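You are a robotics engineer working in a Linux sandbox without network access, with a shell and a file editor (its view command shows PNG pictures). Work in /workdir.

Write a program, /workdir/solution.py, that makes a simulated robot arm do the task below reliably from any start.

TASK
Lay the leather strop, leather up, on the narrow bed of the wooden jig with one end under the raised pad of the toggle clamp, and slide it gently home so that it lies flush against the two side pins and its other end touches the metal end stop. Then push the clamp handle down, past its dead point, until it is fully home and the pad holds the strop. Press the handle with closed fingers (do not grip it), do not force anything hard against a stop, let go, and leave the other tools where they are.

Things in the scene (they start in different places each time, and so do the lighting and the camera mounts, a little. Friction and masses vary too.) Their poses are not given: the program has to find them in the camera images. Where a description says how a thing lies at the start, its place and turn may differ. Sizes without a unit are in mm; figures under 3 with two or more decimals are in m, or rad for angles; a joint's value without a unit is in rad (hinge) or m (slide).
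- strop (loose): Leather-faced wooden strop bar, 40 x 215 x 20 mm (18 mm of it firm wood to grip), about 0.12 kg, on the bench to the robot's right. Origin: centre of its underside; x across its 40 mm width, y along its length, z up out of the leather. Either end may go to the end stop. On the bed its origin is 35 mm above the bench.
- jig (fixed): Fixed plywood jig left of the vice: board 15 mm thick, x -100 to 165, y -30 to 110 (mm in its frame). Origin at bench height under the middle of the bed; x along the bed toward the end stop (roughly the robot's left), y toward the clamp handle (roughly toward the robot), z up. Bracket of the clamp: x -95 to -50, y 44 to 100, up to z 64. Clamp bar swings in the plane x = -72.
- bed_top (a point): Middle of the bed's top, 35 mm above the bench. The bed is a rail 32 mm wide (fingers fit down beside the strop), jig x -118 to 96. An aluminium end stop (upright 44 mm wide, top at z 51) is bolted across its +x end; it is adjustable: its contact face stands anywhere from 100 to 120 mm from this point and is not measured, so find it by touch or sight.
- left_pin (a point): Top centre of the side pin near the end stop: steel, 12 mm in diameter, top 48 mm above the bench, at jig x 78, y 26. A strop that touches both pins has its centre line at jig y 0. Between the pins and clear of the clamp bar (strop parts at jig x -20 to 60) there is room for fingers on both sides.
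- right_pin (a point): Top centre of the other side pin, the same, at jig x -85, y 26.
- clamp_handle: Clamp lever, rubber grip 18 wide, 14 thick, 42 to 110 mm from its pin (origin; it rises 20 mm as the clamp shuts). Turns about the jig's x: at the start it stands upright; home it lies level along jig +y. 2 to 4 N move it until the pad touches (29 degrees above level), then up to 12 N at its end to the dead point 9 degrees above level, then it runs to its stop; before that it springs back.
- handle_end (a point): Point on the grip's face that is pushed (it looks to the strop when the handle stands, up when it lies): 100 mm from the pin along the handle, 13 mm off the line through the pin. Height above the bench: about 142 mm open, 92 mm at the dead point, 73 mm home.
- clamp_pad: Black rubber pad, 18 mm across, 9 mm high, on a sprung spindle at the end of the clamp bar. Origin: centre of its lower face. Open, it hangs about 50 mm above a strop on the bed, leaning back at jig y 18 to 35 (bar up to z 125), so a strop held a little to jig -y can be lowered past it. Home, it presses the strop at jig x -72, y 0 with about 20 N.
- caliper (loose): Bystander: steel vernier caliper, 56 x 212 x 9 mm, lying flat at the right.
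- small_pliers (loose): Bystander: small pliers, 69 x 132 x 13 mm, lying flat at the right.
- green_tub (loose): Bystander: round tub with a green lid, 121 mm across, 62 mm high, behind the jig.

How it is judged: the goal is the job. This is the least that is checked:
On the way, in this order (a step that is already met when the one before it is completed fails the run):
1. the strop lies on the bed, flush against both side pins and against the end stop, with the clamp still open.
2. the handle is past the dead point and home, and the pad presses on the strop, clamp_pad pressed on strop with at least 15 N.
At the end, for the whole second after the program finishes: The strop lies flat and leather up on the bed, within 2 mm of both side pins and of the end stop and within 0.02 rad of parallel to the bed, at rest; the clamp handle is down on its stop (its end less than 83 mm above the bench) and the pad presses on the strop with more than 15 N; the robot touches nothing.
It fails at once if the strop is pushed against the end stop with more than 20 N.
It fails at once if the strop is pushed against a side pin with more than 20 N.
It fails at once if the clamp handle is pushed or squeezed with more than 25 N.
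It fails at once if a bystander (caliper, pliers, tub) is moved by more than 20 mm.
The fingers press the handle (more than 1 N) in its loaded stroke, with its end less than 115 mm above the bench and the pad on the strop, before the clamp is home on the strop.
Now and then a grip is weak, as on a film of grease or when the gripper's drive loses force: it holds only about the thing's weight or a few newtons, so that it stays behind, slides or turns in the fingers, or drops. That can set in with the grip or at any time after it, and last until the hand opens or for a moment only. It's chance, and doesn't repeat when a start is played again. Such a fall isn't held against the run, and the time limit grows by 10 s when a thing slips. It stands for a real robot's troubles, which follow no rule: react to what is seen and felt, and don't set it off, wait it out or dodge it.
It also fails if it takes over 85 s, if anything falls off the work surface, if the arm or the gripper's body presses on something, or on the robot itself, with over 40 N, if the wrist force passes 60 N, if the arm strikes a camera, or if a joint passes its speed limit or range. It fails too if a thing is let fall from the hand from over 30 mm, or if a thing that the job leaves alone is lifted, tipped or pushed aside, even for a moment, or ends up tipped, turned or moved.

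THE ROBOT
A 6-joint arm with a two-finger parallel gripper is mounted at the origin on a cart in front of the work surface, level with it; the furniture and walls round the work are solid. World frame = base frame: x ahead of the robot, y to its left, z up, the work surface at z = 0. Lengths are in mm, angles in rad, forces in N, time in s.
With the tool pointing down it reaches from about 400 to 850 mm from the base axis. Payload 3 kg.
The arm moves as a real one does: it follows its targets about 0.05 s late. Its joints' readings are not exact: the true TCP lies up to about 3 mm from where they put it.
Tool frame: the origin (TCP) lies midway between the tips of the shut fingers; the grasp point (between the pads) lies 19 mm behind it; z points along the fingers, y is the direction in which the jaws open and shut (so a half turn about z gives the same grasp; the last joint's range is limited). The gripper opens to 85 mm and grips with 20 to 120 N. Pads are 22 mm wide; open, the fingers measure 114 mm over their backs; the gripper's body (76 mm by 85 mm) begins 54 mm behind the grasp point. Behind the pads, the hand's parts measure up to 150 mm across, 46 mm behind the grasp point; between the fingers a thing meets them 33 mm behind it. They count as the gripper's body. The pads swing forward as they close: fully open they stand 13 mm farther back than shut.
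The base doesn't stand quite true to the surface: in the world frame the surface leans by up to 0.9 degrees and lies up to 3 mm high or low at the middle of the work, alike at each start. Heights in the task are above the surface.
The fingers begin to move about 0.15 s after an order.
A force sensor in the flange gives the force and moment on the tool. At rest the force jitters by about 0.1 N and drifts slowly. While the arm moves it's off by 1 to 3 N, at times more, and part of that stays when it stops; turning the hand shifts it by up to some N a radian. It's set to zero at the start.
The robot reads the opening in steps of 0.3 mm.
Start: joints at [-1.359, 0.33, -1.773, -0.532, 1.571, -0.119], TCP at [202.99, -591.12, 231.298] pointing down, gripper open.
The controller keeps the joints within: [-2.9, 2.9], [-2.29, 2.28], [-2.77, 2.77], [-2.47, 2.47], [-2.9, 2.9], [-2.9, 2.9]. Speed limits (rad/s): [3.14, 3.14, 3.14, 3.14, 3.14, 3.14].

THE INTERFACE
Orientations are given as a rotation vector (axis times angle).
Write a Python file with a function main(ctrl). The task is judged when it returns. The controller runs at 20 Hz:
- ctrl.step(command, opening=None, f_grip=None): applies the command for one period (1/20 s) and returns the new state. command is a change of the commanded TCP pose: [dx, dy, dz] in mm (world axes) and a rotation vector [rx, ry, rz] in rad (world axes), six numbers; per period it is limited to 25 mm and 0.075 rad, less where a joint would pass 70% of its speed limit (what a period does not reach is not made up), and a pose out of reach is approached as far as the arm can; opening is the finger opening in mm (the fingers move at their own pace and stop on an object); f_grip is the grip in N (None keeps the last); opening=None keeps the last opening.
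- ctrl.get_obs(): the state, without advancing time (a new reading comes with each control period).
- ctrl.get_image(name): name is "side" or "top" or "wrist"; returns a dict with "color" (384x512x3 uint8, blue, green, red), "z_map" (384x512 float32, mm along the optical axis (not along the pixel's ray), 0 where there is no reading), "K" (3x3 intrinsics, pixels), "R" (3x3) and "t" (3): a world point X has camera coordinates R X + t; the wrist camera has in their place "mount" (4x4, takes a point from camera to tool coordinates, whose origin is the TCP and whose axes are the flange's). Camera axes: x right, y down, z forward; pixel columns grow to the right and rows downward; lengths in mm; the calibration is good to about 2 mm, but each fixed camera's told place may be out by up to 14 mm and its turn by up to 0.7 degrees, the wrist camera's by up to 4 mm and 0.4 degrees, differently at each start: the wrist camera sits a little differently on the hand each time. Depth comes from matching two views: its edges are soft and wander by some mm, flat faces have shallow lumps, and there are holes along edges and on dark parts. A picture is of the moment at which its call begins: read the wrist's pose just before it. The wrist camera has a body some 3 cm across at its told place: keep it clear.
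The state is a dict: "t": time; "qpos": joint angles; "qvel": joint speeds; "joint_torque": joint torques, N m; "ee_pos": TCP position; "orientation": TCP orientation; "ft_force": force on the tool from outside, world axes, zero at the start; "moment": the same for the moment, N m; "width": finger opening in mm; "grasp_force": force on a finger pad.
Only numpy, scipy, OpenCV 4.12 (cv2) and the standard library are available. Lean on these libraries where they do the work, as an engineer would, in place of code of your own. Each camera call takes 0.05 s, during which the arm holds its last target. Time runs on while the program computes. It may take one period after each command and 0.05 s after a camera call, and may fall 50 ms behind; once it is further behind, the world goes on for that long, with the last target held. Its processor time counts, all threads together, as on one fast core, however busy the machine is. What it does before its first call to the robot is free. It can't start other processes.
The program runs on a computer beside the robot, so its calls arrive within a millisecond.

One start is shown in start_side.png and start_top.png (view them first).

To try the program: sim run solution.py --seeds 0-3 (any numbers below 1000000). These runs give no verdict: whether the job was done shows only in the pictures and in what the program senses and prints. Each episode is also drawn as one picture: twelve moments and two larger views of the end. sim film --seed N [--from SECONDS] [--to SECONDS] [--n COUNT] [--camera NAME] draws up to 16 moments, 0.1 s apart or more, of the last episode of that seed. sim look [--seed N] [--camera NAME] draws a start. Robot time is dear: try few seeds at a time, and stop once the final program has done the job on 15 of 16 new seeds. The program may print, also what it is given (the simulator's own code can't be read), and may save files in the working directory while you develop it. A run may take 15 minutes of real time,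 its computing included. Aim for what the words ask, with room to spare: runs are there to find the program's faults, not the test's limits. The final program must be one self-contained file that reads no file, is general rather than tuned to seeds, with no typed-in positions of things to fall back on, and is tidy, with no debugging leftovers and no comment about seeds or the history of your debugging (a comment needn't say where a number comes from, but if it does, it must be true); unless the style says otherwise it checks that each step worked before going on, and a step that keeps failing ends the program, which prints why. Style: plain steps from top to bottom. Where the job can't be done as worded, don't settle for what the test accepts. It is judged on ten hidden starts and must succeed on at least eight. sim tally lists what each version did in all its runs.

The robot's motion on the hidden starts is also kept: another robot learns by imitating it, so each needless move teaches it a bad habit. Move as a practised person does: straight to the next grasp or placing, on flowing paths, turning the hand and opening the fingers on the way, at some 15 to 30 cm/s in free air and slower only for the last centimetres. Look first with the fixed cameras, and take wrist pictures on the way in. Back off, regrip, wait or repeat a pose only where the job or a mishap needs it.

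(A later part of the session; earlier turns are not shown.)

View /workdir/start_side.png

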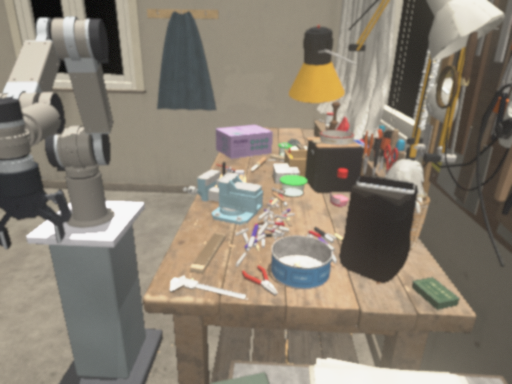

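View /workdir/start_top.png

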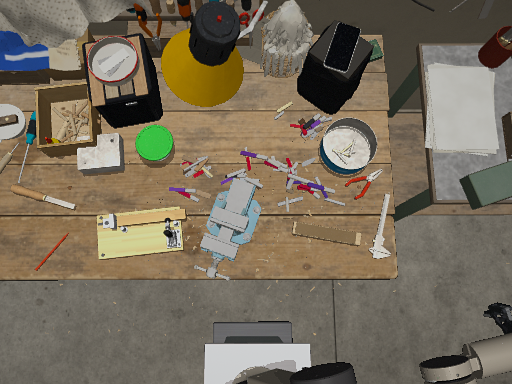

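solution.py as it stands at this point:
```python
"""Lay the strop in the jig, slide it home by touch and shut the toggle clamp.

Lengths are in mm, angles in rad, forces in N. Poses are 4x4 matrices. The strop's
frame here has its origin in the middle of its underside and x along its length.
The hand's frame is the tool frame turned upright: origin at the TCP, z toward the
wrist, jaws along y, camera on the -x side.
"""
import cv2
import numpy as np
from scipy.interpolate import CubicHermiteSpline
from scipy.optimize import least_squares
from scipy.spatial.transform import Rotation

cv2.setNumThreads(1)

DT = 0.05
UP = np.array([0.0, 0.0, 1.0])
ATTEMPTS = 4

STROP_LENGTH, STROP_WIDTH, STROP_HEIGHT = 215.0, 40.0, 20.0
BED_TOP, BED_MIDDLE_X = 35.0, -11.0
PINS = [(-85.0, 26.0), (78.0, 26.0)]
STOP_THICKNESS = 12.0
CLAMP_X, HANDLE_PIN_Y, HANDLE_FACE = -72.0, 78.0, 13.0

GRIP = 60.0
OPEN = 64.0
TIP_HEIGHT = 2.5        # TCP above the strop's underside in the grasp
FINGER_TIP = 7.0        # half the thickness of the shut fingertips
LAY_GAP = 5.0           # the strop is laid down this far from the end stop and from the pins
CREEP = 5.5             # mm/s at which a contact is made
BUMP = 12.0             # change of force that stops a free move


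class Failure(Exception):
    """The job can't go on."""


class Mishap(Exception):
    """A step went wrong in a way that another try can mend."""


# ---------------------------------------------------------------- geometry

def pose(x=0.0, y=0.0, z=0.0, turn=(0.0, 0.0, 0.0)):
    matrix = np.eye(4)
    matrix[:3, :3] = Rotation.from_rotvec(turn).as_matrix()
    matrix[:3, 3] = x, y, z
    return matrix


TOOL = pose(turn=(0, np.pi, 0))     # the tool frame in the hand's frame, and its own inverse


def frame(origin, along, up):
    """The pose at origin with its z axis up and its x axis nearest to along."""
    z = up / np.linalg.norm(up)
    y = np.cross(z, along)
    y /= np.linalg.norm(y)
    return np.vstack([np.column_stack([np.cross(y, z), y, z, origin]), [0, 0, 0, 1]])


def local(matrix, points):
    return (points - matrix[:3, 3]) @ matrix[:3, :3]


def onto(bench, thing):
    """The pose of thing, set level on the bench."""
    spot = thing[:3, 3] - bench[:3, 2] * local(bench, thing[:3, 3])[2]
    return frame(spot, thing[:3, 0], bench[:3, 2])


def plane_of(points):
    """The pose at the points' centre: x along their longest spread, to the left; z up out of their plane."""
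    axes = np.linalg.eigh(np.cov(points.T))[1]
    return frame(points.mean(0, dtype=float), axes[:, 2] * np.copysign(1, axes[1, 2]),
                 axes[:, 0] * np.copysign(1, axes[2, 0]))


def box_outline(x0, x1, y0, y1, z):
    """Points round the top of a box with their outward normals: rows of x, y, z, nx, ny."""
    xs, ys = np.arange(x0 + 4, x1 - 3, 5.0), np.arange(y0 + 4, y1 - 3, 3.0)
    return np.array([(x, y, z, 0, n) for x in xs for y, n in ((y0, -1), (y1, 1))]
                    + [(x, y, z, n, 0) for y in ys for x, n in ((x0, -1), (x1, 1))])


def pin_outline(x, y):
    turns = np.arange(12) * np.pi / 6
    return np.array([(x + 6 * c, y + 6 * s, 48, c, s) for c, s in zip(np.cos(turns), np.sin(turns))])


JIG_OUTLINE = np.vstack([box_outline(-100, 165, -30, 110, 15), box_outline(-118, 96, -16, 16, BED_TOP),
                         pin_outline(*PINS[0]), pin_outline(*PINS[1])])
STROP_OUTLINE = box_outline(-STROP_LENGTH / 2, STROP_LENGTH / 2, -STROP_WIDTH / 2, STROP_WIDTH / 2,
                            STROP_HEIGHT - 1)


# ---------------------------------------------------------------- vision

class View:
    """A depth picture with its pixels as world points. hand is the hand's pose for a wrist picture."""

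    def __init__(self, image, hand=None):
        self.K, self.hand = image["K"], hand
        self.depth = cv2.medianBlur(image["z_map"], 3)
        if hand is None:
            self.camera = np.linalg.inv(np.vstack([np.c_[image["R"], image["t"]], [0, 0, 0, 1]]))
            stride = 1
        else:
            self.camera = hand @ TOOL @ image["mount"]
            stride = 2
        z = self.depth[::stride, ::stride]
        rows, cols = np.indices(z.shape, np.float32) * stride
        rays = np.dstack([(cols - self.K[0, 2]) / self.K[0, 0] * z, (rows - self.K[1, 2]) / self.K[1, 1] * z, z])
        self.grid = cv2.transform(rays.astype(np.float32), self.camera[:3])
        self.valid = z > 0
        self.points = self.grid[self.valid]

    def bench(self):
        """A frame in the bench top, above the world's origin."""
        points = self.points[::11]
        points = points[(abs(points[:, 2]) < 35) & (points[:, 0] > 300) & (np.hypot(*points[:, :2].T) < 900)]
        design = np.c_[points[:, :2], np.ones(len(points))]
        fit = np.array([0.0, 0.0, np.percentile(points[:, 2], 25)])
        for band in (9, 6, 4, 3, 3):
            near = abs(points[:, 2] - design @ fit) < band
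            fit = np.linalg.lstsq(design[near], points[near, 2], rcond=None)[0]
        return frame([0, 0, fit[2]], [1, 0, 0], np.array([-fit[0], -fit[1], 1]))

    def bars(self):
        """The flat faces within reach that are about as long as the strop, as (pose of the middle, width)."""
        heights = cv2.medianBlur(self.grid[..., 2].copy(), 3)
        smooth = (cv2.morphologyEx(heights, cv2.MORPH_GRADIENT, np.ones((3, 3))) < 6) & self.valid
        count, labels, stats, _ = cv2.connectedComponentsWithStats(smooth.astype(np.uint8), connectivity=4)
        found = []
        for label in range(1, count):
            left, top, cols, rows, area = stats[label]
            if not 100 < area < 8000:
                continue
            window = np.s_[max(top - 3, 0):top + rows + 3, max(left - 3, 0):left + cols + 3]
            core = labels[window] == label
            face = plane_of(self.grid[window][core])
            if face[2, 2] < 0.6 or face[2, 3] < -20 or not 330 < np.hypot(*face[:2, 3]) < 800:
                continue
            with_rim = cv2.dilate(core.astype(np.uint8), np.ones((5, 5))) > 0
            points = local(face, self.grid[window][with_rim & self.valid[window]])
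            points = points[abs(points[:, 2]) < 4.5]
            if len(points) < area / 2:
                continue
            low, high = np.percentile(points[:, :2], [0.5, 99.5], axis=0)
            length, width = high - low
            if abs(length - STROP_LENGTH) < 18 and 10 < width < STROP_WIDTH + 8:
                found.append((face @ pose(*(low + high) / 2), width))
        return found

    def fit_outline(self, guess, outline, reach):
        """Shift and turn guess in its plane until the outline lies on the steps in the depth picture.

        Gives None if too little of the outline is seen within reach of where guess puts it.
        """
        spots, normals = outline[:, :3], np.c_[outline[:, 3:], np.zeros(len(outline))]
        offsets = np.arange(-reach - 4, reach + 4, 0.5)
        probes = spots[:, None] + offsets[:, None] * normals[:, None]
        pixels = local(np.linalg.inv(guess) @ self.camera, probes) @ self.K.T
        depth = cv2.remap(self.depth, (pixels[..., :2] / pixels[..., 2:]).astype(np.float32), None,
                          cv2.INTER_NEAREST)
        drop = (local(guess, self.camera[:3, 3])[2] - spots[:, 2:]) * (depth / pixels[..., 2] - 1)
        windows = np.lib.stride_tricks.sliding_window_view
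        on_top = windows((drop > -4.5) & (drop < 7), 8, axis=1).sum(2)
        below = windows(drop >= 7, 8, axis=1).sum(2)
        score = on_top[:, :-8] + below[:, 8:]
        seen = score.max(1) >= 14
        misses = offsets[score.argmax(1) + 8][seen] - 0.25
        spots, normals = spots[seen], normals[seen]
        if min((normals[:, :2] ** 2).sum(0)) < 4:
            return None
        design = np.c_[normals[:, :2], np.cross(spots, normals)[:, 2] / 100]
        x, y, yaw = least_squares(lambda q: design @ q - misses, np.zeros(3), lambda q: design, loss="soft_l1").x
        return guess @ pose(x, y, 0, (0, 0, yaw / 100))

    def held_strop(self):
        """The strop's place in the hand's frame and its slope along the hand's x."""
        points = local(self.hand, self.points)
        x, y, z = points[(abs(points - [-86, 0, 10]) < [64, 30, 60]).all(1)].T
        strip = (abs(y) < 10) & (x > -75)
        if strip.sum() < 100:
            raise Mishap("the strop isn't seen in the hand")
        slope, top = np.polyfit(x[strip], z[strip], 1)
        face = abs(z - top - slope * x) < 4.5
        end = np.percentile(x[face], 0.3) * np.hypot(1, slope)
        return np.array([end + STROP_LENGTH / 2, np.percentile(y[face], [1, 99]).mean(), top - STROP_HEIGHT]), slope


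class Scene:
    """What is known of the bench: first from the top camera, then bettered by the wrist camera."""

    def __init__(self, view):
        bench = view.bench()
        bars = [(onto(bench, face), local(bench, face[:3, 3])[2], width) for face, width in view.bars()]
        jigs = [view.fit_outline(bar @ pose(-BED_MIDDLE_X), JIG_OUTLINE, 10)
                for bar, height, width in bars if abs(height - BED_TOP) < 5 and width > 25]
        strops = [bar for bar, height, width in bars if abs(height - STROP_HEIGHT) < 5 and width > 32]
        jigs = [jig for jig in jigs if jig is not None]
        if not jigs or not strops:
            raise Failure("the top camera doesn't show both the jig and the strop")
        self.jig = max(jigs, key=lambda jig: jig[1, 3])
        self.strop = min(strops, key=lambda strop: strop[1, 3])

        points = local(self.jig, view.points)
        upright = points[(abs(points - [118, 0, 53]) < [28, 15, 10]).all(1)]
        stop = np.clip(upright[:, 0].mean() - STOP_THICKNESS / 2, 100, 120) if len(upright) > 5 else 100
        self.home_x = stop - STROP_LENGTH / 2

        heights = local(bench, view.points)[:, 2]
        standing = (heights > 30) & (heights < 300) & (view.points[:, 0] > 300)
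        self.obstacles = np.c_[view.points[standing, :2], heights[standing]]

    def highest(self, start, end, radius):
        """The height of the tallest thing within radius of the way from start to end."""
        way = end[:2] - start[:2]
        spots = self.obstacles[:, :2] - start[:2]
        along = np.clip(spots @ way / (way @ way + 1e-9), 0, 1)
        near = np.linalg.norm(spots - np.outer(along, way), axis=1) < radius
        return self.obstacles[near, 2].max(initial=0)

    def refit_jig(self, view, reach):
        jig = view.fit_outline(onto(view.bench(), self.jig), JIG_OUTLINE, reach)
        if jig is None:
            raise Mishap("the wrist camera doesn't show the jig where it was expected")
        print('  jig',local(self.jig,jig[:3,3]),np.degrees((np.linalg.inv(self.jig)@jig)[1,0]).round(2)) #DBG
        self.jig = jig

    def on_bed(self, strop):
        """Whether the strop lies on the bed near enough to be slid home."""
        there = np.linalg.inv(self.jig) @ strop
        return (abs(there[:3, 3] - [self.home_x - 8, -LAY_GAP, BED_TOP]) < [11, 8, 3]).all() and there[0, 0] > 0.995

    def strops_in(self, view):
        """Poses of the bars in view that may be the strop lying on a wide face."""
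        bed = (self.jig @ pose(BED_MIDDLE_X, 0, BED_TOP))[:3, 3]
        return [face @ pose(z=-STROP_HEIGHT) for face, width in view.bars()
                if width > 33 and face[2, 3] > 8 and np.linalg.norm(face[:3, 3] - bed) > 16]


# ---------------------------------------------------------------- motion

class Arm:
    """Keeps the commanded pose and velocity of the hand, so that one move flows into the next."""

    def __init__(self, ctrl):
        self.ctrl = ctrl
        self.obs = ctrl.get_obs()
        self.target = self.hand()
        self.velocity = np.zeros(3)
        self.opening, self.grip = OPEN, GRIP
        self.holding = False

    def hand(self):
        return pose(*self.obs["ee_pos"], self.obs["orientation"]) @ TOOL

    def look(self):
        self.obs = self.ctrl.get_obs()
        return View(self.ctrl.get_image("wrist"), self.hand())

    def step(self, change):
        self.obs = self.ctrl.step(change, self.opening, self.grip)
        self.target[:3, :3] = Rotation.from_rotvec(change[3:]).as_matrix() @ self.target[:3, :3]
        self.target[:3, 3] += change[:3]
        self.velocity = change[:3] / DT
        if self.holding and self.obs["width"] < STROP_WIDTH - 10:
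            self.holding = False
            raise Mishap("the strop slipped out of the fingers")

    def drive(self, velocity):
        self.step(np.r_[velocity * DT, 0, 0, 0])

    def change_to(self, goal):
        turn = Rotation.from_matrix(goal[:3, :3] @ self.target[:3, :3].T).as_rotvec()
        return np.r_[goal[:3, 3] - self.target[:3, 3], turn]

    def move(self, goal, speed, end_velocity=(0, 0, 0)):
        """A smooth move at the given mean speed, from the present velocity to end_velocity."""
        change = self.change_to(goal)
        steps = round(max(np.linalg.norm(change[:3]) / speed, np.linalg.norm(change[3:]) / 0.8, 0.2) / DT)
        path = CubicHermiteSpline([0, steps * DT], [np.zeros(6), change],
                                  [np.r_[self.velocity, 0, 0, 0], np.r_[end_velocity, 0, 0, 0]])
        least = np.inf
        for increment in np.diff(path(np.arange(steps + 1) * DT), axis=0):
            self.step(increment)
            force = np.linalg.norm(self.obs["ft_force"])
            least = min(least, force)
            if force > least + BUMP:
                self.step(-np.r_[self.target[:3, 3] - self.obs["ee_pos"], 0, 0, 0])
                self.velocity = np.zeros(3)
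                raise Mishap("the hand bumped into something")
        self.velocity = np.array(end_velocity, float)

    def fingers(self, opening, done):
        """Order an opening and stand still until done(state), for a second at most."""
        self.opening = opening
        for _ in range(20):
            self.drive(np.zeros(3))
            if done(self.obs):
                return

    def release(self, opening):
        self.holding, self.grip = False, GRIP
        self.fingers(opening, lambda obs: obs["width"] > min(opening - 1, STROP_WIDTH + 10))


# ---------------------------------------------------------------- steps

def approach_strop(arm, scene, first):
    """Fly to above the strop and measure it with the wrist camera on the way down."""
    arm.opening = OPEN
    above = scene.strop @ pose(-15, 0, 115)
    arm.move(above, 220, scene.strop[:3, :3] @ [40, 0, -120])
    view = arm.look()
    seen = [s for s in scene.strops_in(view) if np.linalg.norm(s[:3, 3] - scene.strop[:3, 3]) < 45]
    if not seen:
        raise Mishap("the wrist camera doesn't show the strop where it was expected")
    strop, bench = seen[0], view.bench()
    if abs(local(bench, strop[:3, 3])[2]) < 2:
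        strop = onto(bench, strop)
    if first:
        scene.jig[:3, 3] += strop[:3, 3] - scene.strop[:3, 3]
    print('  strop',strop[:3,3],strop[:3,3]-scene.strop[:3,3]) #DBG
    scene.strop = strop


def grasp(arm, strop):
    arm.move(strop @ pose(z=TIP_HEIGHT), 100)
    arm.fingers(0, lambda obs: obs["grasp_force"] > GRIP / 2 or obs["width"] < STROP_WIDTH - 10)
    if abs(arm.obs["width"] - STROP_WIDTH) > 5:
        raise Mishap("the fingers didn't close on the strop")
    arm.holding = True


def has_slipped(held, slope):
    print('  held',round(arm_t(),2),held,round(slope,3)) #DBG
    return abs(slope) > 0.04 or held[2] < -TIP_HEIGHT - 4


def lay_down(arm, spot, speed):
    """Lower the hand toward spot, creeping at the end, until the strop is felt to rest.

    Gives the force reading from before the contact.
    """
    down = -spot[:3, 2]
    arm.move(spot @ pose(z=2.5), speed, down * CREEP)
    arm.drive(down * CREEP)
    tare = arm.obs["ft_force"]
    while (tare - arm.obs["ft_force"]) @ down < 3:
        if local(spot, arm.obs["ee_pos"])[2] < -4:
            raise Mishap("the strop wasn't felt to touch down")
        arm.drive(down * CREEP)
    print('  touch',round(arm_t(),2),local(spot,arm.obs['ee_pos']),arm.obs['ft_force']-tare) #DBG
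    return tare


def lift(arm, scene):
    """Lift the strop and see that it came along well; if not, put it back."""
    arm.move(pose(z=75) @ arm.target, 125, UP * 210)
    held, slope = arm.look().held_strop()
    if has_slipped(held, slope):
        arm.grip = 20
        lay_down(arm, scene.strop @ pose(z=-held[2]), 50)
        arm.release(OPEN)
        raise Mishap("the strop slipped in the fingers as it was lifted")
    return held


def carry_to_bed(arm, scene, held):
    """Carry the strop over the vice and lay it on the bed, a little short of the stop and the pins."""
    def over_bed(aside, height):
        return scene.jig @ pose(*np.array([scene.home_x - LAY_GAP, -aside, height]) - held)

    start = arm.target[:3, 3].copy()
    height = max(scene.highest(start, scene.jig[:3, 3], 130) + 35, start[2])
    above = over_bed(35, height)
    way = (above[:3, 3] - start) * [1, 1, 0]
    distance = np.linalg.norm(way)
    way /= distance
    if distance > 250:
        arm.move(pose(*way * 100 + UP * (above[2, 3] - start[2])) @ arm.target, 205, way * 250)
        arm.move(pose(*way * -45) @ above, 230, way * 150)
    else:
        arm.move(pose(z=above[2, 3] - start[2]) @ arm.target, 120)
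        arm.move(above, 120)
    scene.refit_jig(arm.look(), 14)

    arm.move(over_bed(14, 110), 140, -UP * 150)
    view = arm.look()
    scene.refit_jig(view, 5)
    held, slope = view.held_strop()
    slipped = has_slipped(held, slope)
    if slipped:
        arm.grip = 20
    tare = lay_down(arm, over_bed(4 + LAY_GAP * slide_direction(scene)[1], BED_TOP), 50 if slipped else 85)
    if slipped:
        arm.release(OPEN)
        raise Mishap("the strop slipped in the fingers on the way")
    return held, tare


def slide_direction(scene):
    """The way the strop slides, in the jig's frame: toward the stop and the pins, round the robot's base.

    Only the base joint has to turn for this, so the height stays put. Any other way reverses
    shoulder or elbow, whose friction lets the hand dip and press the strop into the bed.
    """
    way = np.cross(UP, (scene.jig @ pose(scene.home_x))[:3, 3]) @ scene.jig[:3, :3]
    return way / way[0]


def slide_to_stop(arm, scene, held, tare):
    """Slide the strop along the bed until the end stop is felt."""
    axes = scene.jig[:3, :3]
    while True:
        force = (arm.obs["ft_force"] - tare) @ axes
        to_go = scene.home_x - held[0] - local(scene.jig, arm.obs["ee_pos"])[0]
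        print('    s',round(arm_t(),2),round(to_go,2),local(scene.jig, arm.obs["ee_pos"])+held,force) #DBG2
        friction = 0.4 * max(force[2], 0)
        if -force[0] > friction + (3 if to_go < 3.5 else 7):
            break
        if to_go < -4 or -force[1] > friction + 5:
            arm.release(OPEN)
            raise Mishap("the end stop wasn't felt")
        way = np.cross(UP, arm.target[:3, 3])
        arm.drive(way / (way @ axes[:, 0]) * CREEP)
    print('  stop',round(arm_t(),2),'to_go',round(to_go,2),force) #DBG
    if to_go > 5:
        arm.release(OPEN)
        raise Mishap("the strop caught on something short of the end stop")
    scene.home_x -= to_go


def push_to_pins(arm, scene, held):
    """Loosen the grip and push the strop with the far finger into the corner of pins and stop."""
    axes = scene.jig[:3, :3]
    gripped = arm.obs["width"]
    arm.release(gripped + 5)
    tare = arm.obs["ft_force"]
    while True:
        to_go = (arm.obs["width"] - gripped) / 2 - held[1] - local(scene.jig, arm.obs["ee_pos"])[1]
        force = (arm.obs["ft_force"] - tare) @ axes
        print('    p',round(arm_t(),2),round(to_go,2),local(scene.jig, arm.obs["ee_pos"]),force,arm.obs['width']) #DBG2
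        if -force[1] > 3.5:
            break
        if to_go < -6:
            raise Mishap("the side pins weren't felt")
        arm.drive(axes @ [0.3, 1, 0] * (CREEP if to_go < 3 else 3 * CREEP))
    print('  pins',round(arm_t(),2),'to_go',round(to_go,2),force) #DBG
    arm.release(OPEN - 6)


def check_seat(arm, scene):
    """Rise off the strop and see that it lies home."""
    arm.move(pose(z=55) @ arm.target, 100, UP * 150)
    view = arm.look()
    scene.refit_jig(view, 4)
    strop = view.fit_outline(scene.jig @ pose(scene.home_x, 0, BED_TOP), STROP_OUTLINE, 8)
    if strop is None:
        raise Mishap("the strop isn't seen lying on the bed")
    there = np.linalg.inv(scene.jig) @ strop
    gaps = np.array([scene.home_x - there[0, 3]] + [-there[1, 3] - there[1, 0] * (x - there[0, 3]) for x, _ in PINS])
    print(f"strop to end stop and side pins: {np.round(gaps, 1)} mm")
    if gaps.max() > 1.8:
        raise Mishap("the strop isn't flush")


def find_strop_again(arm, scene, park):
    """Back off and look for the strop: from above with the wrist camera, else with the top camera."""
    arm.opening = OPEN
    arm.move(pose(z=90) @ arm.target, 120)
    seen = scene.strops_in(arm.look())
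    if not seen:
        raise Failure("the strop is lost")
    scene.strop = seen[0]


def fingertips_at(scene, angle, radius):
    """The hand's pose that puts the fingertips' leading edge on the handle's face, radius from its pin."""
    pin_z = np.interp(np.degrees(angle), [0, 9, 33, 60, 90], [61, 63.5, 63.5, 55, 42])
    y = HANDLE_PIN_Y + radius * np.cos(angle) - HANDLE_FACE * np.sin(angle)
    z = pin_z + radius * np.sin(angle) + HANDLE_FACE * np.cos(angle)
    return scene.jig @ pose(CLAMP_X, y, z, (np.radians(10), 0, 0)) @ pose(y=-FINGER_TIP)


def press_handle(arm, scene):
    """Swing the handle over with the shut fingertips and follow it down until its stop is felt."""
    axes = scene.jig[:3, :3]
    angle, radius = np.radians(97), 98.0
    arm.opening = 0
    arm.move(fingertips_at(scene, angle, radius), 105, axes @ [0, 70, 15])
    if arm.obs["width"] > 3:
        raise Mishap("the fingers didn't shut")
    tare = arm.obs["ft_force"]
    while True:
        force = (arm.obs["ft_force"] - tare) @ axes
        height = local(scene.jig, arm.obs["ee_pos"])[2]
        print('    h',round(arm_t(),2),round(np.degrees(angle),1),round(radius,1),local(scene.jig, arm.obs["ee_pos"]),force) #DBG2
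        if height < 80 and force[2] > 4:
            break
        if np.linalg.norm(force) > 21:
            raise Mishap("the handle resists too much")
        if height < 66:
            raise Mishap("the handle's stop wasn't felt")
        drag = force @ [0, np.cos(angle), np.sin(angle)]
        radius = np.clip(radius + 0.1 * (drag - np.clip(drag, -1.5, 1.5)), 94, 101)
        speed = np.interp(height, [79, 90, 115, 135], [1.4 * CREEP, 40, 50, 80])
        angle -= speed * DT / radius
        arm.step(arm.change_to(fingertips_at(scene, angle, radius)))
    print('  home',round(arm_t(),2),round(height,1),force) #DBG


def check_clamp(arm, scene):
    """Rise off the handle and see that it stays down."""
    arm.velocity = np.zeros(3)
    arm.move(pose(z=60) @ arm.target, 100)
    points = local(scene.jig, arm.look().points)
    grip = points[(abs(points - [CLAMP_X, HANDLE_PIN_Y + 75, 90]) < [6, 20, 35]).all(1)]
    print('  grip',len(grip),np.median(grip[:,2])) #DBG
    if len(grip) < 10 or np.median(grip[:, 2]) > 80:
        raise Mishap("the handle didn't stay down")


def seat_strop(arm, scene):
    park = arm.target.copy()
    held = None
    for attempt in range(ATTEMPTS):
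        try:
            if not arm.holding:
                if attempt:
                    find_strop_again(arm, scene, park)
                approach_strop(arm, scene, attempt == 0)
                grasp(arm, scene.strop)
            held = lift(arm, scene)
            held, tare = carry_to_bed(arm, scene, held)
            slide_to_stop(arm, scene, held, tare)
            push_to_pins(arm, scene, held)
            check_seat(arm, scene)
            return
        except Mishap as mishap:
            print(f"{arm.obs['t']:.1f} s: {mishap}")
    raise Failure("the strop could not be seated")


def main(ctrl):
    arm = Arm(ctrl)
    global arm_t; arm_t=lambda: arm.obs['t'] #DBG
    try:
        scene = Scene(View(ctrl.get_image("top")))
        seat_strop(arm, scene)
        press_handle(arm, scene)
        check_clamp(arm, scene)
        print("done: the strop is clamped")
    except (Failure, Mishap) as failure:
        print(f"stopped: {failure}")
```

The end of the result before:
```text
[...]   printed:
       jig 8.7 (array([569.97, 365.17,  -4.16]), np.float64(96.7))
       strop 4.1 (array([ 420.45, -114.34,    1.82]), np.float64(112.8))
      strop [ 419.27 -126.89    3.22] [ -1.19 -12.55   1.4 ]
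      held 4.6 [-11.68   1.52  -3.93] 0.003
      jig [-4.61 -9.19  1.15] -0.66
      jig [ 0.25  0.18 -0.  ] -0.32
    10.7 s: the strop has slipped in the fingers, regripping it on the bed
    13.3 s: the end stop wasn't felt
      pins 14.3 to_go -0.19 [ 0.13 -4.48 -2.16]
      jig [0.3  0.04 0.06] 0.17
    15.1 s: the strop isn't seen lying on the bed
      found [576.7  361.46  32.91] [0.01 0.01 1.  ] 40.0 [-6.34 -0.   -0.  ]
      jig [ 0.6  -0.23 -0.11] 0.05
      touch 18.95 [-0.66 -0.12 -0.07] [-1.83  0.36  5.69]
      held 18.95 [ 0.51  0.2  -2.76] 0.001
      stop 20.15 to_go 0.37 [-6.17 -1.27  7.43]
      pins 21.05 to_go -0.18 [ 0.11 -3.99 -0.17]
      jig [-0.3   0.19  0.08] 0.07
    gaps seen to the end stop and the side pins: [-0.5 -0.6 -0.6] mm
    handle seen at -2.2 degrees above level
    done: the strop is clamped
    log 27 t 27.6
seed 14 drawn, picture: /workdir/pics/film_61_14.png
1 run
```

```bash
cd /workdir; sed -i 's/friction + (3 if to_go < 3.5 else 7)/friction + (4 if to_go < 3.5 else 7)/' work.py; grep -v '#DBG' work.py > solution.py; cat solution.py; awk 'length>120' solution.py
```

```text
"""Lay the strop in the jig, slide it home by touch and shut the toggle clamp.

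Lengths are in mm, angles in rad, forces in N. Poses are 4x4 matrices. The strop's
frame here has its origin in the middle of its underside and x along its length.
The hand's frame is the tool frame turned upright: origin at the TCP, z toward the
wrist, jaws along y, camera on the -x side.
"""
import cv2
import numpy as np
from scipy import fft
from scipy.interpolate import CubicHermiteSpline
from scipy.optimize import least_squares
from scipy.spatial import cKDTree
from scipy.spatial.transform import Rotation

cv2.setNumThreads(1)

DT = 0.05
UP = np.array([0.0, 0.0, 1.0])
ATTEMPTS = 4

STROP_LENGTH, STROP_WIDTH, STROP_HEIGHT = 215.0, 40.0, 20.0
BED_TOP = 35.0
PINS = [(-85.0, 26.0), (78.0, 26.0)]
STOP_THICKNESS = 12.0
# Boxes as x0, x1, y0, y1, top.
STROP = (-STROP_LENGTH / 2, STROP_LENGTH / 2, -STROP_WIDTH / 2, STROP_WIDTH / 2, STROP_HEIGHT - 1)
BOARD, BED, CLAMP = (-100, 165, -30, 110, 15), (-118, 96, -16, 16, BED_TOP), (-84, -60, 24, 90, 55)
CLAMP_X, HANDLE_PIN_Y, HANDLE_FACE = -72.0, 78.0, 13.0

MAP_CORNER, MAP_SHAPE, CELL = (220, -640), (108, 256), 5.0      # the top camera's height map

GRIP = 60.0
OPEN = 64.0
TIP_HEIGHT = 2.5        # TCP above the strop's underside in the grasp
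GRASP_POINT = 19.0      # from the TCP up to the middle of the pads
FINGER_TIP = 7.0        # half the thickness of the shut fingertips
LAY_GAP = 5.0           # the strop is laid down this far from the end stop
PIN_GAP = 4.0           # and reaches the stop this far from the side pins
CREEP = 5.5             # mm/s at which a contact is made
BUMP = 12.0             # change of force that stops a free move


class Failure(Exception):
    """The job can't go on."""


class Mishap(Exception):
    """A step went wrong in a way that another try can mend."""


class Bump(Mishap):
    """A free move met something."""


# ---------------------------------------------------------------- geometry

def pose(x=0.0, y=0.0, z=0.0, turn=(0.0, 0.0, 0.0)):
    matrix = np.eye(4)
    matrix[:3, :3] = Rotation.from_rotvec(turn).as_matrix()
    matrix[:3, 3] = x, y, z
    return matrix


TOOL = pose(turn=(0, np.pi, 0))     # the tool frame in the hand's frame, and its own inverse


def frame(origin, along, up):
    """The pose at origin with its z axis up and its x axis nearest to along."""
    z = up / np.linalg.norm(up)
    y = np.cross(z, along)
    y /= np.linalg.norm(y)
    return np.vstack([np.column_stack([np.cross(y, z), y, z, origin]), [0, 0, 0, 1]])


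def local(matrix, points):
    return (points - matrix[:3, 3]) @ matrix[:3, :3]


def onto(bench, thing):
    """The pose of thing, set level on the bench."""
    spot = thing[:3, 3] - bench[:3, 2] * local(bench, thing[:3, 3])[2]
    return frame(spot, thing[:3, 0], bench[:3, 2])


def plane_of(points):
    """The pose at the points' centre, z up out of their plane and x along their longest spread.

    x points leftward as seen from the robot's base, which keeps the last joint within its range.
    """
    centre = points.mean(0, dtype=float)
    normal, _, along = np.linalg.eigh(np.cov(points.T))[1].T
    leftward = Rotation.from_rotvec(UP * np.radians(102)).apply(centre * [1, 1, 0])
    return frame(centre, np.copysign(1, along @ leftward) * along, np.copysign(1, normal[2]) * normal)


def box_outline(x0, x1, y0, y1, z):
    """Points round the top of a box with their outward normals: rows of x, y, z, nx, ny."""
    xs, ys = np.arange(x0 + 4, x1 - 3, 5.0), np.arange(y0 + 4, y1 - 3, 3.0)
    return np.array([(x, y, z, 0, n) for x in xs for y, n in ((y0, -1), (y1, 1))]
                    + [(x, y, z, n, 0) for y in ys for x, n in ((x0, -1), (x1, 1))])


def pin_outline(x, y):
    turns = np.arange(12) * np.pi / 6
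    return np.array([(x + 6 * c, y + 6 * s, 48, c, s) for c, s in zip(np.cos(turns), np.sin(turns))])


class Template:
    """The heights of a thing made of boxes, with bare bench round it, at a number of turns."""

    def __init__(self, boxes, degrees):
        self.yaws = np.radians(degrees)
        rows, cols = np.meshgrid(*(fft.fftfreq(n, 1 / n) * CELL for n in MAP_SHAPE), indexing="ij")
        cos, sin = np.cos(self.yaws)[:, None, None], np.sin(self.yaws)[:, None, None]
        x, y = rows * cos + cols * sin, cols * cos - rows * sin
        heights, weights = np.zeros((2, *x.shape), np.float32)
        for x0, x1, y0, y1, top in boxes:
            outside = np.maximum.reduce([x0 - x, x - x1, y0 - y, y - y1])
            heights[outside < 0], weights[outside < 14] = top, 1
        weights /= weights.sum((1, 2), keepdims=True)
        self.spectra = fft.rfft2([weights, weights * heights]).conj()
        self.energy = (weights * heights ** 2).sum((1, 2), keepdims=True)

    def match(self, heights):
        """The best fit to a height map: its pose on the bench and its root mean square error."""
        misfit = self.energy + fft.irfft2(fft.rfft2(heights ** 2) * self.spectra[0]
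                                          - 2 * fft.rfft2(heights) * self.spectra[1])
        turn, *cell = np.unravel_index(misfit.argmin(), misfit.shape)
        return pose(*np.multiply(cell, CELL) + MAP_CORNER, 0, UP * self.yaws[turn]), np.sqrt(misfit.min())


JIG_TEMPLATE = Template([BOARD, BED, CLAMP], range(66, 115, 4))
STROP_TEMPLATE = Template([STROP], range(0, 180, 6))
JIG_OUTLINE = np.vstack([box_outline(*BOARD), box_outline(*BED), pin_outline(*PINS[0]), pin_outline(*PINS[1])])
STROP_OUTLINE = box_outline(*STROP)
STROP_OUTLINE = STROP_OUTLINE[STROP_OUTLINE[:, 3] < 1]      # the leading end can merge with the end stop


# ---------------------------------------------------------------- vision

def relief(heights):
    return cv2.morphologyEx(np.ascontiguousarray(heights), cv2.MORPH_GRADIENT, np.ones((3, 3)))


class View:
    """A depth picture with its pixels as world points. hand is the hand's pose for a wrist picture."""

    def __init__(self, image, hand=None):
        self.K, self.hand = image["K"], hand
        self.depth = cv2.medianBlur(image["z_map"], 3)
        if hand is None:
            self.camera = np.linalg.inv(np.vstack([np.c_[image["R"], image["t"]], [0, 0, 0, 1]]))
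            stride = 1
        else:
            self.camera = hand @ TOOL @ image["mount"]
            stride = 2
        z = self.depth[::stride, ::stride]
        rows, cols = np.indices(z.shape, np.float32) * stride
        rays = np.dstack([(cols - self.K[0, 2]) / self.K[0, 0] * z, (rows - self.K[1, 2]) / self.K[1, 1] * z, z])
        self.grid = cv2.transform(rays.astype(np.float32), self.camera[:3])
        self.valid = z > 0
        self.points = self.grid[self.valid]

    def bench(self):
        """A frame in the bench top, above the world's origin."""
        points = self.points[::11]
        points = points[(abs(points[:, 2]) < 35) & (points[:, 0] > 300) & (np.hypot(*points[:, :2].T) < 900)]
        design = np.c_[points[:, :2], np.ones(len(points))]
        fit = np.array([0.0, 0.0, np.percentile(points[:, 2], 25)])
        for band in (9, 6, 4, 3, 3):
            near = abs(points[:, 2] - design @ fit) < band
            fit = np.linalg.lstsq(design[near], points[near, 2], rcond=None)[0]
        return frame([0, 0, fit[2]], [1, 0, 0], np.array([-fit[0], -fit[1], 1]))

    def height_map(self, bench):
        """Mean heights above the bench, cut off at the height of the clamp's template."""
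        points = local(bench, self.points)
        cells = np.rint((points[:, :2] - MAP_CORNER) / CELL).astype(int)
        inside = ((cells >= 0) & (cells < MAP_SHAPE)).all(1)
        index, size = np.ravel_multi_index(cells[inside].T, MAP_SHAPE), np.prod(MAP_SHAPE)
        total = np.bincount(index, np.clip(points[inside, 2], 0, CLAMP[-1]), size)
        return (total / np.bincount(index, minlength=size).clip(1)).reshape(MAP_SHAPE).astype(np.float32)

    def bars(self, crease):
        """The flat faces within reach that are about as long as the strop, as (pose of the middle, width).

        A face ends at a step, or where the surface bends by more than crease.
        """
        heights = cv2.medianBlur(self.grid[..., 2].copy(), 3)
        smooth = self.valid & (relief(heights) < 6) & (abs(heights - cv2.blur(heights, (3, 3))) < crease)
        count, labels, stats, _ = cv2.connectedComponentsWithStats(smooth.astype(np.uint8), connectivity=4)
        found = []
        for label in range(1, count):
            left, top, cols, rows, area = stats[label]
            if not 70 < area < 8000:
                continue
            window = np.s_[max(top - 3, 0):top + rows + 3, max(left - 3, 0):left + cols + 3]
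            core = labels[window] == label
            face = plane_of(self.grid[window][core])
            if face[2, 2] < 0.6 or face[2, 3] < -20 or not 330 < np.hypot(*face[:2, 3]) < 800:
                continue
            with_rim = cv2.dilate(core.astype(np.uint8), np.ones((5, 5))) > 0
            points = local(face, self.grid[window][with_rim & self.valid[window]])
            points = points[abs(points[:, 2]) < 4.5]
            if len(points) < area / 2:
                continue
            low, high = np.percentile(points[:, :2], [0.5, 99.5], axis=0)
            length, width = high - low
            if -18 < length - STROP_LENGTH < 25 and 10 < width < STROP_WIDTH + 8:
                found.append((face @ pose(*(low + high) / 2), width))
        return found

    def fit_outline(self, guess, outline, reach):
        """Shift and turn guess in its plane until the outline lies on the steps in the depth picture.

        Gives None if too little of the outline is seen within reach of where guess puts it.
        """
        spots, normals = outline[:, :3], np.c_[outline[:, 3:], np.zeros(len(outline))]
        offsets = np.arange(-reach - 4, reach + 4, 0.5)
        probes = spots[:, None] + offsets[:, None] * normals[:, None]
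        pixels = local(np.linalg.inv(guess) @ self.camera, probes) @ self.K.T
        depth = cv2.remap(self.depth, (pixels[..., :2] / pixels[..., 2:]).astype(np.float32), None,
                          cv2.INTER_NEAREST)
        drop = (local(guess, self.camera[:3, 3])[2] - spots[:, 2:]) * (depth / pixels[..., 2] - 1)
        windows = np.lib.stride_tricks.sliding_window_view
        on_top = windows((drop > -4.5) & (drop < 7), 8, axis=1).sum(2)
        below = windows(drop >= 7, 8, axis=1).sum(2)
        score = on_top[:, :-8] + below[:, 8:]
        seen = score.max(1) >= 14
        rounding = 0.8 * pixels[:, 0, 2] / self.K[0, 0]     # a soft edge shows most of a pixel too far in
        misses = (offsets[score.argmax(1) + 8] - 0.25 + rounding)[seen]
        spots, normals = spots[seen], normals[seen]
        if min((normals[:, :2] ** 2).sum(0)) < 4:
            return None
        design = np.c_[normals[:, :2], np.cross(spots, normals)[:, 2] / 100]
        x, y, yaw = least_squares(lambda q: design @ q - misses, np.zeros(3), lambda q: design, loss="soft_l1").x
        return guess @ pose(x, y, 0, (0, 0, yaw / 100))

    def held_strop(self):
        """The strop's place in the hand's frame and its slope along the hand's x."""
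        points = local(self.hand, self.points)
        x, y, z = points[(abs(points - [-86, 0, 10]) < [64, 30, 60]).all(1)].T
        strip = (abs(y) < 10) & (x > -75)
        if strip.sum() < 100:
            raise Mishap("the strop isn't seen in the hand")
        slope, top = np.polyfit(x[strip], z[strip], 1)
        face = abs(z - top - slope * x) < 4.5
        end = np.percentile(x[face & (abs(y) < 12)], 0.3) * np.hypot(1, slope) - 0.7     # less the soft edge
        middle = np.percentile(y[face & (x > -48)], [1, 99]).mean()
        return np.array([end + STROP_LENGTH / 2, middle, top - STROP_HEIGHT]), slope

    def leather_up(self, strop):
        """Whether the strop's upper face steps down at one end, where the leather stops short."""
        points = local(strop @ pose(z=STROP_HEIGHT), self.points)
        x, _, z = points[(abs(points) < [103, 10, 5]).all(1)].T
        z = z - np.polyval(np.polyfit(x[abs(x) < 85], z[abs(x) < 85], 1), x)
        return any(np.median(z[end]) < -1.2 for end in (x < -94, x > 94) if end.any())

    def room_to_grip(self, strop, width):
        """The grasp nearest the strop's middle that nothing in view is in the way of, or None.

        It is given as a shift of the hand from its usual grasp, along the strop and upward.
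        """
        solid = self.grid[self.valid & (relief(self.grid[..., 2]) < 25)]
        in_hand = local(self.hand, solid)
        own = (in_hand[:, 2] > -10) & (np.hypot(in_hand[:, 0], in_hand[:, 1]) < 90)
        points = local(strop @ pose(z=TIP_HEIGHT), solid[~own])
        points = points[(points[:, 2] > 2) & (abs(points[:, 1]) < 80)]
        for along in sorted(range(-80, 81, 10), key=abs):
            for up in (0, 4):
                x, y, z = (points - [along, 0, up]).T
                beside = abs(y) - width / 2
                fingers = (abs(x) < 14) & (beside > 4) & (beside < np.where(z > 9, 22, 15)) & (z > 2)
                links = (abs(x) < 23) & (beside < 46) & (z > 42)
                body = (abs(x) < 48) & (beside < 52) & (z > 66)
                camera = (abs(x + 70) < 30) & (abs(y) < 32) & (z > 115)
                if (fingers | links | body | camera).sum() < 6:
                    return along, up
        return None


class Scene:
    """What is known of the bench: first from the top camera, then bettered by the wrist camera."""

    def __init__(self, view):
        bench = view.bench()
        height_map = view.height_map(bench)

        def find(name, template, outline):
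            rough, misfit = template.match(height_map)
            found = view.fit_outline(bench @ rough, outline, 10)
            if misfit > 11 or found is None:
                raise Failure(f"the top camera doesn't show the {name}")
            return found

        self.jig = find("jig", JIG_TEMPLATE, JIG_OUTLINE)
        self.strop = self.first_place = find("strop", STROP_TEMPLATE, STROP_OUTLINE)
        self.top_error = np.zeros(3)

        points = local(self.jig, view.points)
        upright = points[(abs(points - [118, 0, 53]) < [28, 15, 10]).all(1)]
        stop = np.clip(upright[:, 0].mean() - STOP_THICKNESS / 2, 100, 120) if len(upright) > 5 else 100
        self.home_x = stop - STROP_LENGTH / 2

        heights = local(bench, view.grid)[..., 2]
        heights[(abs(local(self.strop, view.grid)[..., :2]) < [STROP_LENGTH / 2 + 12, STROP_WIDTH / 2 + 12]).all(2)] = 0
        ahead = view.valid & (heights < 300) & (view.grid[..., 0] > 300)
        self.top_bench, self.bare_heights = bench, np.where(ahead, heights, np.inf)
        uneven = ahead & (abs(heights) > 7)
        self.obstacles = np.c_[view.grid[uneven, :2], heights[uneven]]

    def correct_top_camera(self, strop):
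        """Take the wrist camera's pose of the strop, and shift the rest by the error that it reveals."""
        self.top_error = self.strop[:3, 3] - strop[:3, 3]
< truncated lines 316-498 >
...d held[2] > -10


def lay_down(arm, spot, slope=0.0):
    """Lower the hand toward spot, creeping at the end, until the strop is felt to rest.

    A strop that hangs askew is lowered more slowly and turns level as its end meets the ground.
    Gives the force reading from before the contact, or None if no gentle contact was felt.
    """
    droop = min(abs(slope), 0.6) * STROP_LENGTH / 2
    try:
        if abs(slope) > 0.04:
            arm.move(pose(z=5 + droop) @ spot, 85, -UP * 20)
            arm.move(pose(z=1) @ spot, 20, bump=2 * BUMP)
            return None
        arm.move(pose(z=2 + droop) @ spot, 85, -UP * CREEP)
    except Bump:
        if arm.obs["ee_pos"][2] > spot[2, 3] + 11:
            raise
        return None
    arm.drive(-UP * CREEP)
    tare = arm.obs["ft_force"]
    while arm.obs["ft_force"][2] < tare[2] + 3:
        if arm.obs["ee_pos"][2] < spot[2, 3] - 3:
            return None
        arm.drive(-UP * CREEP)
    return tare


def lift(arm, scene):
    """Lift the strop and see that it came along well; if not, put it back."""
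    arm.move(pose(z=75) @ arm.target, 125, UP * 210)
    held, slope = arm.look().held_strop()
    if not sits_well(held, slope):
        lay_down(arm, scene.strop @ pose(z=-held[2]), slope)
        arm.release(20)
        raise Mishap("the strop slipped in the fingers and was put back")
    arm.camera_shift += held[1]     # the jaws centre the strop


def carry_to_jig(arm, scene):
    """Carry the strop over the vice and start down beside the clamp, measuring the jig on the way."""
    def beside_clamp(aside, height):
        return scene.jig @ pose(scene.home_x, -aside, height + TIP_HEIGHT)

    start = arm.target[:3, 3].copy()
    above = beside_clamp(35, max(scene.highest(start, scene.jig[:3, 3], 130) + 35, start[2]))
    rise = UP * (above[2, 3] - start[2])
    way = above[:3, 3] - start - rise
    if np.linalg.norm(way) > 250:
        way /= np.linalg.norm(way)
        arm.move(pose(*way * 65 + rise) @ arm.target, 190, way * 200)
        arm.move(pose(*way * -35) @ above, 220, way * 130)
    else:
        arm.move(pose(*rise) @ arm.target, 120)
        arm.move(above, 120)
    scene.refit_jig(arm.look(), 14)
    arm.move(beside_clamp(14, 110), 140, -UP * 150)


def slide_direction(scene):
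    """The way the strop slides, in the jig's frame: round the robot's base, toward the stop and the pins.

    The shoulder and the elbow stand still for this, so the height stays put. When they
    reverse, their friction lets the hand dip and press the strop into the bed.
    """
    way = np.cross(UP, (scene.jig @ pose(scene.home_x))[:3, 3]) @ scene.jig[:3, :3]
    return way / way[0]


def lay_on_bed(arm, scene):
    """Lay the strop on the bed, a little short of the stop and the pins; regrip it there if it has slipped."""
    view = arm.look()
    scene.refit_jig(view, 5)
    held, slope = view.held_strop()
    spot = np.array([scene.home_x, -PIN_GAP, BED_TOP]) - LAY_GAP * slide_direction(scene) * [1, 1, 0]
    tare = lay_down(arm, scene.jig @ pose(*spot - held), slope)
    if tare is None or not sits_well(held, slope):
        print(f"{arm.obs['t']:.1f} s: the strop has slipped in the fingers, regripping it on the bed")
        arm.release(10)
        arm.move(scene.jig @ pose(*spot - [held[0], held[1], -TIP_HEIGHT]), 30)
        tare = arm.obs["ft_force"]
        close_on_strop(arm)
    return held, tare


def slide_to_stop(arm, scene, held, tare):
    """Slide the strop along the bed until the end stop is felt.

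    In a weak grip the strop stays at the stop unfelt while the fingers slide on; check_seat decides then.
    """
    axes = scene.jig[:3, :3]
    while True:
        force = (arm.obs["ft_force"] - tare) @ axes
        to_go = scene.home_x - held[0] - local(scene.jig, arm.obs["ee_pos"])[0]
        friction = 0.3 * abs(force[2])
        if -force[0] > friction + (4 if to_go < 3.5 else 7):
            if -2.5 < to_go < 3.5:
                scene.home_x -= to_go
            return
        if to_go < -4.5 or -force[1] > friction + 6:
            print(f"{arm.obs['t']:.1f} s: the end stop wasn't felt")
            return
        way = np.cross(UP, arm.target[:3, 3])
        arm.drive(way / (way @ axes[:, 0]) * CREEP)


def push_to_pins(arm, scene):
    """Loosen the grip and push the strop with the far finger into the corner of pins and stop.

    Lying loose, it turns by itself until it touches both pins.
    """
    axes = scene.jig[:3, :3]
    gripped = arm.obs["width"]
    arm.release(5)
    tare = arm.obs["ft_force"]
    while True:
        to_go = (arm.obs["width"] - gripped) / 2 - local(scene.jig, arm.obs["ee_pos"])[1]
        force = (arm.obs["ft_force"] - tare) @ axes
        if -force[1] > 3.5:
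            break
        if to_go < -6:
            raise Mishap("the side pins weren't felt")
        arm.drive(axes @ [0.3, 1, 0] * (CREEP if to_go < 3.5 else 2.5 * CREEP))
    arm.release(15)


def check_seat(arm, scene):
    """Rise off the strop and see that it lies home."""
    arm.move(pose(z=55) @ arm.target, 100, UP * 150)
    view = arm.look()
    scene.refit_jig(view, 4)
    strop = view.fit_outline(scene.jig @ pose(scene.home_x, 0, BED_TOP), STROP_OUTLINE, 8)
    if strop is None:
        raise Mishap("the strop isn't seen lying on the bed")
    there = np.linalg.inv(scene.jig) @ strop
    gaps = np.array([scene.home_x - there[0, 3]] + [-there[1, 3] - there[1, 0] * (x - there[0, 3]) for x, _ in PINS])
    print(f"gaps seen to the end stop and the side pins: {np.round(gaps, 1)} mm")
    if gaps.max() > 1.4 or gaps[0] < -3:
        scene.home_x -= min(gaps[0], 0)
        raise Mishap("the strop isn't flush")


def find_strop_again(arm, scene):
    """Back off, look for the strop and hover over it. Gives the wrist view, the strop's pose and its width."""
    arm.opening = OPEN
    arm.move(pose(z=85) @ arm.target, 120)
    view = arm.look()
    seen = scene.strops_in(view)
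    if seen:
        rough = seen[0][0]
    else:
        fly(arm, scene, arm.park)
        rough = scene.newcomer(View(arm.ctrl.get_image("top")))
    spot = rough[:3, 3].copy()
    spot[2] = max(spot[2] + 85, scene.highest(spot, spot, 100) - 20)
    hover = frame(spot, rough[:3, 0], scene.jig[:3, 2])
    change = arm.change_to(hover)
    if np.linalg.norm(change[:3]) > 30 or np.linalg.norm(change[3:]) > 0.3:
        fly(arm, scene, hover)
        view = arm.look()
        seen = scene.strops_in(view)
    if not seen:
        raise Mishap("the wrist camera doesn't show the strop where it was expected")
    strop, width = seen[0]
    refined = view.fit_outline(strop, STROP_OUTLINE, 12) if width == STROP_WIDTH else None
    return view, strop if refined is None else refined, width


def pull_clear(arm, scene, strop):
    """If one end of the gripped strop may be under something, draw it out lengthwise."""
    ends = [(strop @ pose(side * STROP_LENGTH / 2))[:3, 3] for side in (-1, 1)]
    back, front = (int(scene.highest(end, end, 22) > end[2] + 60) for end in ends)
    if back != front:
        shift = pose(55 * (back - front), 0, 8)
        arm.move(arm.target @ shift, 45)
        scene.strop = strop @ shift


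def move_to_clear_place(arm, scene, place, along, up):
    """Carry the strop to place and let it go there; one that stood on its side is tipped onto a wide face."""
    spot = place @ pose(along, 0, TIP_HEIGHT + up)
    room = 20
    if arm.holding < STROP_WIDTH:
        edge = -STROP_HEIGHT / 2
        spot = place @ pose(along, edge, 0, (np.pi / 4, 0, 0)) @ pose(0, -edge, STROP_HEIGHT + TIP_HEIGHT + up)
        room = 25
    arm.move(pose(z=60) @ arm.target, 100)
    if abs(arm.look().held_strop()[1]) > 0.06:
        raise Mishap("the strop has turned in the fingers")
    fly(arm, scene, pose(z=50) @ spot)
    lay_down(arm, spot)
    arm.release(room)
    arm.move(arm.target @ pose(z=30), 60)
    arm.move(place @ pose(z=65), 100)


def turn_over(arm, strop):
    """Turn the strop end over end: stand it up by one end, swing the hand over that end, lay it down again."""
    def hand_at(x, z, lean):
        return strop @ pose(x, 0, z, (0, np.radians(lean), 0)) @ pose(z=-GRASP_POINT)

    end, above = STROP_LENGTH / 2 - 20, STROP_HEIGHT + 3    # where the grasp point holds the lying strop
    standing, across = STROP_LENGTH / 2 + end, above - STROP_HEIGHT / 2
    arm.move(hand_at(-end, above, -45) @ pose(z=40), 110)
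    arm.move(hand_at(-end, above, -45), 60)
    close_on_strop(arm)
    arm.move(hand_at(-end, above + 100, -45), 110, UP * 100)
    arm.move(hand_at(across, standing + 35, 45), 100)
    lay_down(arm, hand_at(across, standing, 45))
    arm.release(14)
    arm.move(hand_at(-across, standing, -60), 100)
    close_on_strop(arm)
    arm.move(hand_at(-across, standing + 35, -60), 70)
    arm.move(hand_at(end, above + 100, 30), 100, -UP * 60)
    lay_down(arm, hand_at(end, above, 30))
    arm.release(20)
    arm.move(arm.target @ pose(z=30), 60)
    arm.move(strop @ pose(z=45), 120)


def put_back(arm, scene):
    """After a mishap with the strop still in the hand: lay it on the bench, however it now sits in the fingers."""
    arm.move(pose(z=60) @ arm.target, 100)
    place = scene.clear_place()
    fly(arm, scene, place @ pose(z=110))
    held, slope = arm.look().held_strop()
    lay_down(arm, place @ pose(z=STROP_WIDTH - arm.holding - held[2]), slope)
    arm.release(20)


def regrasp(arm, scene):
    """Get hold of the strop's middle again, leather up, shifting it and turning it over first if need be."""
    for _ in range(5):
        view, strop, width = find_strop_again(arm, scene)
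        leather_up = width == STROP_WIDTH and view.leather_up(strop)
        scene.strop = strop
        if leather_up and scene.on_bed(strop):
            x, y, _ = local(scene.jig, strop[:3, 3])
            grasp(arm, scene.jig @ pose(x, min(y, -PIN_GAP), BED_TOP), 80)
            return
        place = scene.clear_place()
        there = np.linalg.inv(place) @ strop
        if width == STROP_WIDTH and not leather_up and np.linalg.norm(there[:3, 3]) < 35 and there[0, 0] > 0.98:
            print(f"{arm.obs['t']:.1f} s: turning the strop over")
            turn_over(arm, onto(view.bench(), strop))
            continue
        shift = view.room_to_grip(strop, width)
        if shift is None:
            raise Failure("the strop lies where the fingers can't get at it")
        along, up = shift
        arm.opening = width + 13
        arm.move(strop @ pose(along, 0, 50), 100)
        grasp(arm, strop @ pose(along, 0, up), 45, width)
        pull_clear(arm, scene, strop)
        if leather_up and along == 0:
            return
        print(f"{arm.obs['t']:.1f} s: taking the strop to a clear place")
        move_to_clear_place(arm, scene, place, along, up)
    raise Failure("the strop could not be laid leather up")


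def seat_strop(arm, scene):
    """Fetch the strop and bring it home on the bed, picking it up again after a mishap."""
    for attempt in range(ATTEMPTS):
        try:
            if attempt == 0:
                approach_strop(arm, scene)
                grasp(arm, scene.strop, 100)
            else:
                if arm.holding:
                    put_back(arm, scene)
                regrasp(arm, scene)
            if scene.on_bed(scene.strop):
                arm.move(pose(z=8) @ arm.target, 30)
            else:
                lift(arm, scene)
                carry_to_jig(arm, scene)
            held, tare = lay_on_bed(arm, scene)
            slide_to_stop(arm, scene, held, tare)
            push_to_pins(arm, scene)
            check_seat(arm, scene)
            return
        except Mishap as mishap:
            print(f"{arm.obs['t']:.1f} s: {mishap}")
    raise Failure("the strop could not be seated")


def handle_pin_height(angle):
    return np.interp(np.degrees(angle), [15, 25, 43, 66, 90], [63.5, 62.5, 57.5, 48, 42])


def fingertips_at(scene, angle):
    """The hand's pose that puts the fingertips' leading edge on the handle when that is angle above level.

    The edge creeps outward along the handle, so that friction helps the push. The hand leans
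    a little, which keeps the arm from folding up at the end of the stroke.
    """
    radius = np.interp(np.degrees(angle), [5, 65, 90], [100, 94, 98])
    y = HANDLE_PIN_Y + radius * np.cos(angle) - HANDLE_FACE * np.sin(angle)
    z = handle_pin_height(angle) + radius * np.sin(angle) + HANDLE_FACE * np.cos(angle)
    return scene.jig @ pose(CLAMP_X, y, z, (np.radians(10), 0, 0)) @ pose(y=-FINGER_TIP)


def press_handle(arm, scene, angle):
    """Swing the handle over from angle with the shut fingertips and follow it until its stop is felt."""
    axes = scene.jig[:3, :3]
    angle += np.radians(8)
    arm.opening = 0
    arm.move(fingertips_at(scene, angle), 105, axes @ [0, np.sin(angle), -np.cos(angle)] * 70)
    if arm.obs["width"] > 3:
        raise Mishap("the fingers didn't shut")
    tare = arm.obs["ft_force"]
    while True:
        force = (arm.obs["ft_force"] - tare) @ axes
        height = local(scene.jig, arm.obs["ee_pos"])[2]
        if height < 80 and force[2] > 4:
            return
        if np.linalg.norm(force) > 21:
            raise Mishap("the handle resists too much")
        if height < 64:
            raise Mishap("the handle's stop wasn't felt")
        speed = np.interp(np.degrees(angle), [0, 4, 13, 18, 25, 33, 48], [10, 40, 40, 17, 17, 45, 75])
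        speed *= np.interp(np.linalg.norm(force), [11, 18], [1, 0.2])
        angle -= speed * DT / 100
        arm.step(arm.change_to(fingertips_at(scene, angle)))


def rise_and_see_handle(arm, scene):
    """Lift the fingers off the handle and measure its angle above level."""
    arm.velocity = np.zeros(3)
    arm.move(pose(z=55) @ arm.target, 100)
    x, y, z = local(scene.jig, arm.look().points).T
    y, z = y - HANDLE_PIN_Y, z - handle_pin_height(0)
    grip = (abs(x - CLAMP_X) < 5) & (y > -18) & (z > 0) & (abs(np.hypot(y, z) - 75) < 15)
    if grip.sum() < 10:
        raise Failure("the handle isn't seen")
    return np.median(np.arctan2(z[grip], y[grip]) - np.arcsin(HANDLE_FACE / np.hypot(y[grip], z[grip])))


def shut_clamp(arm, scene):
    angle = np.pi / 2
    for _ in range(ATTEMPTS):
        try:
            press_handle(arm, scene, angle)
        except Mishap as mishap:
            print(f"{arm.obs['t']:.1f} s: {mishap}")
        angle = rise_and_see_handle(arm, scene)
        print(f"handle seen at {np.degrees(angle):.1f} degrees above level")
        if angle < np.radians(4):
            return
        arm.move(pose(z=30) @ fingertips_at(scene, angle + np.radians(8)), 100)
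    raise Failure("the handle doesn't stay down")


def main(ctrl):
    arm = Arm(ctrl)
    try:
        scene = Scene(View(ctrl.get_image("top")))
        seat_strop(arm, scene)
        shut_clamp(arm, scene)
        print("done: the strop is clamped")
    except (Failure, Mishap) as failure:
        print(f"stopped: {failure}")
```

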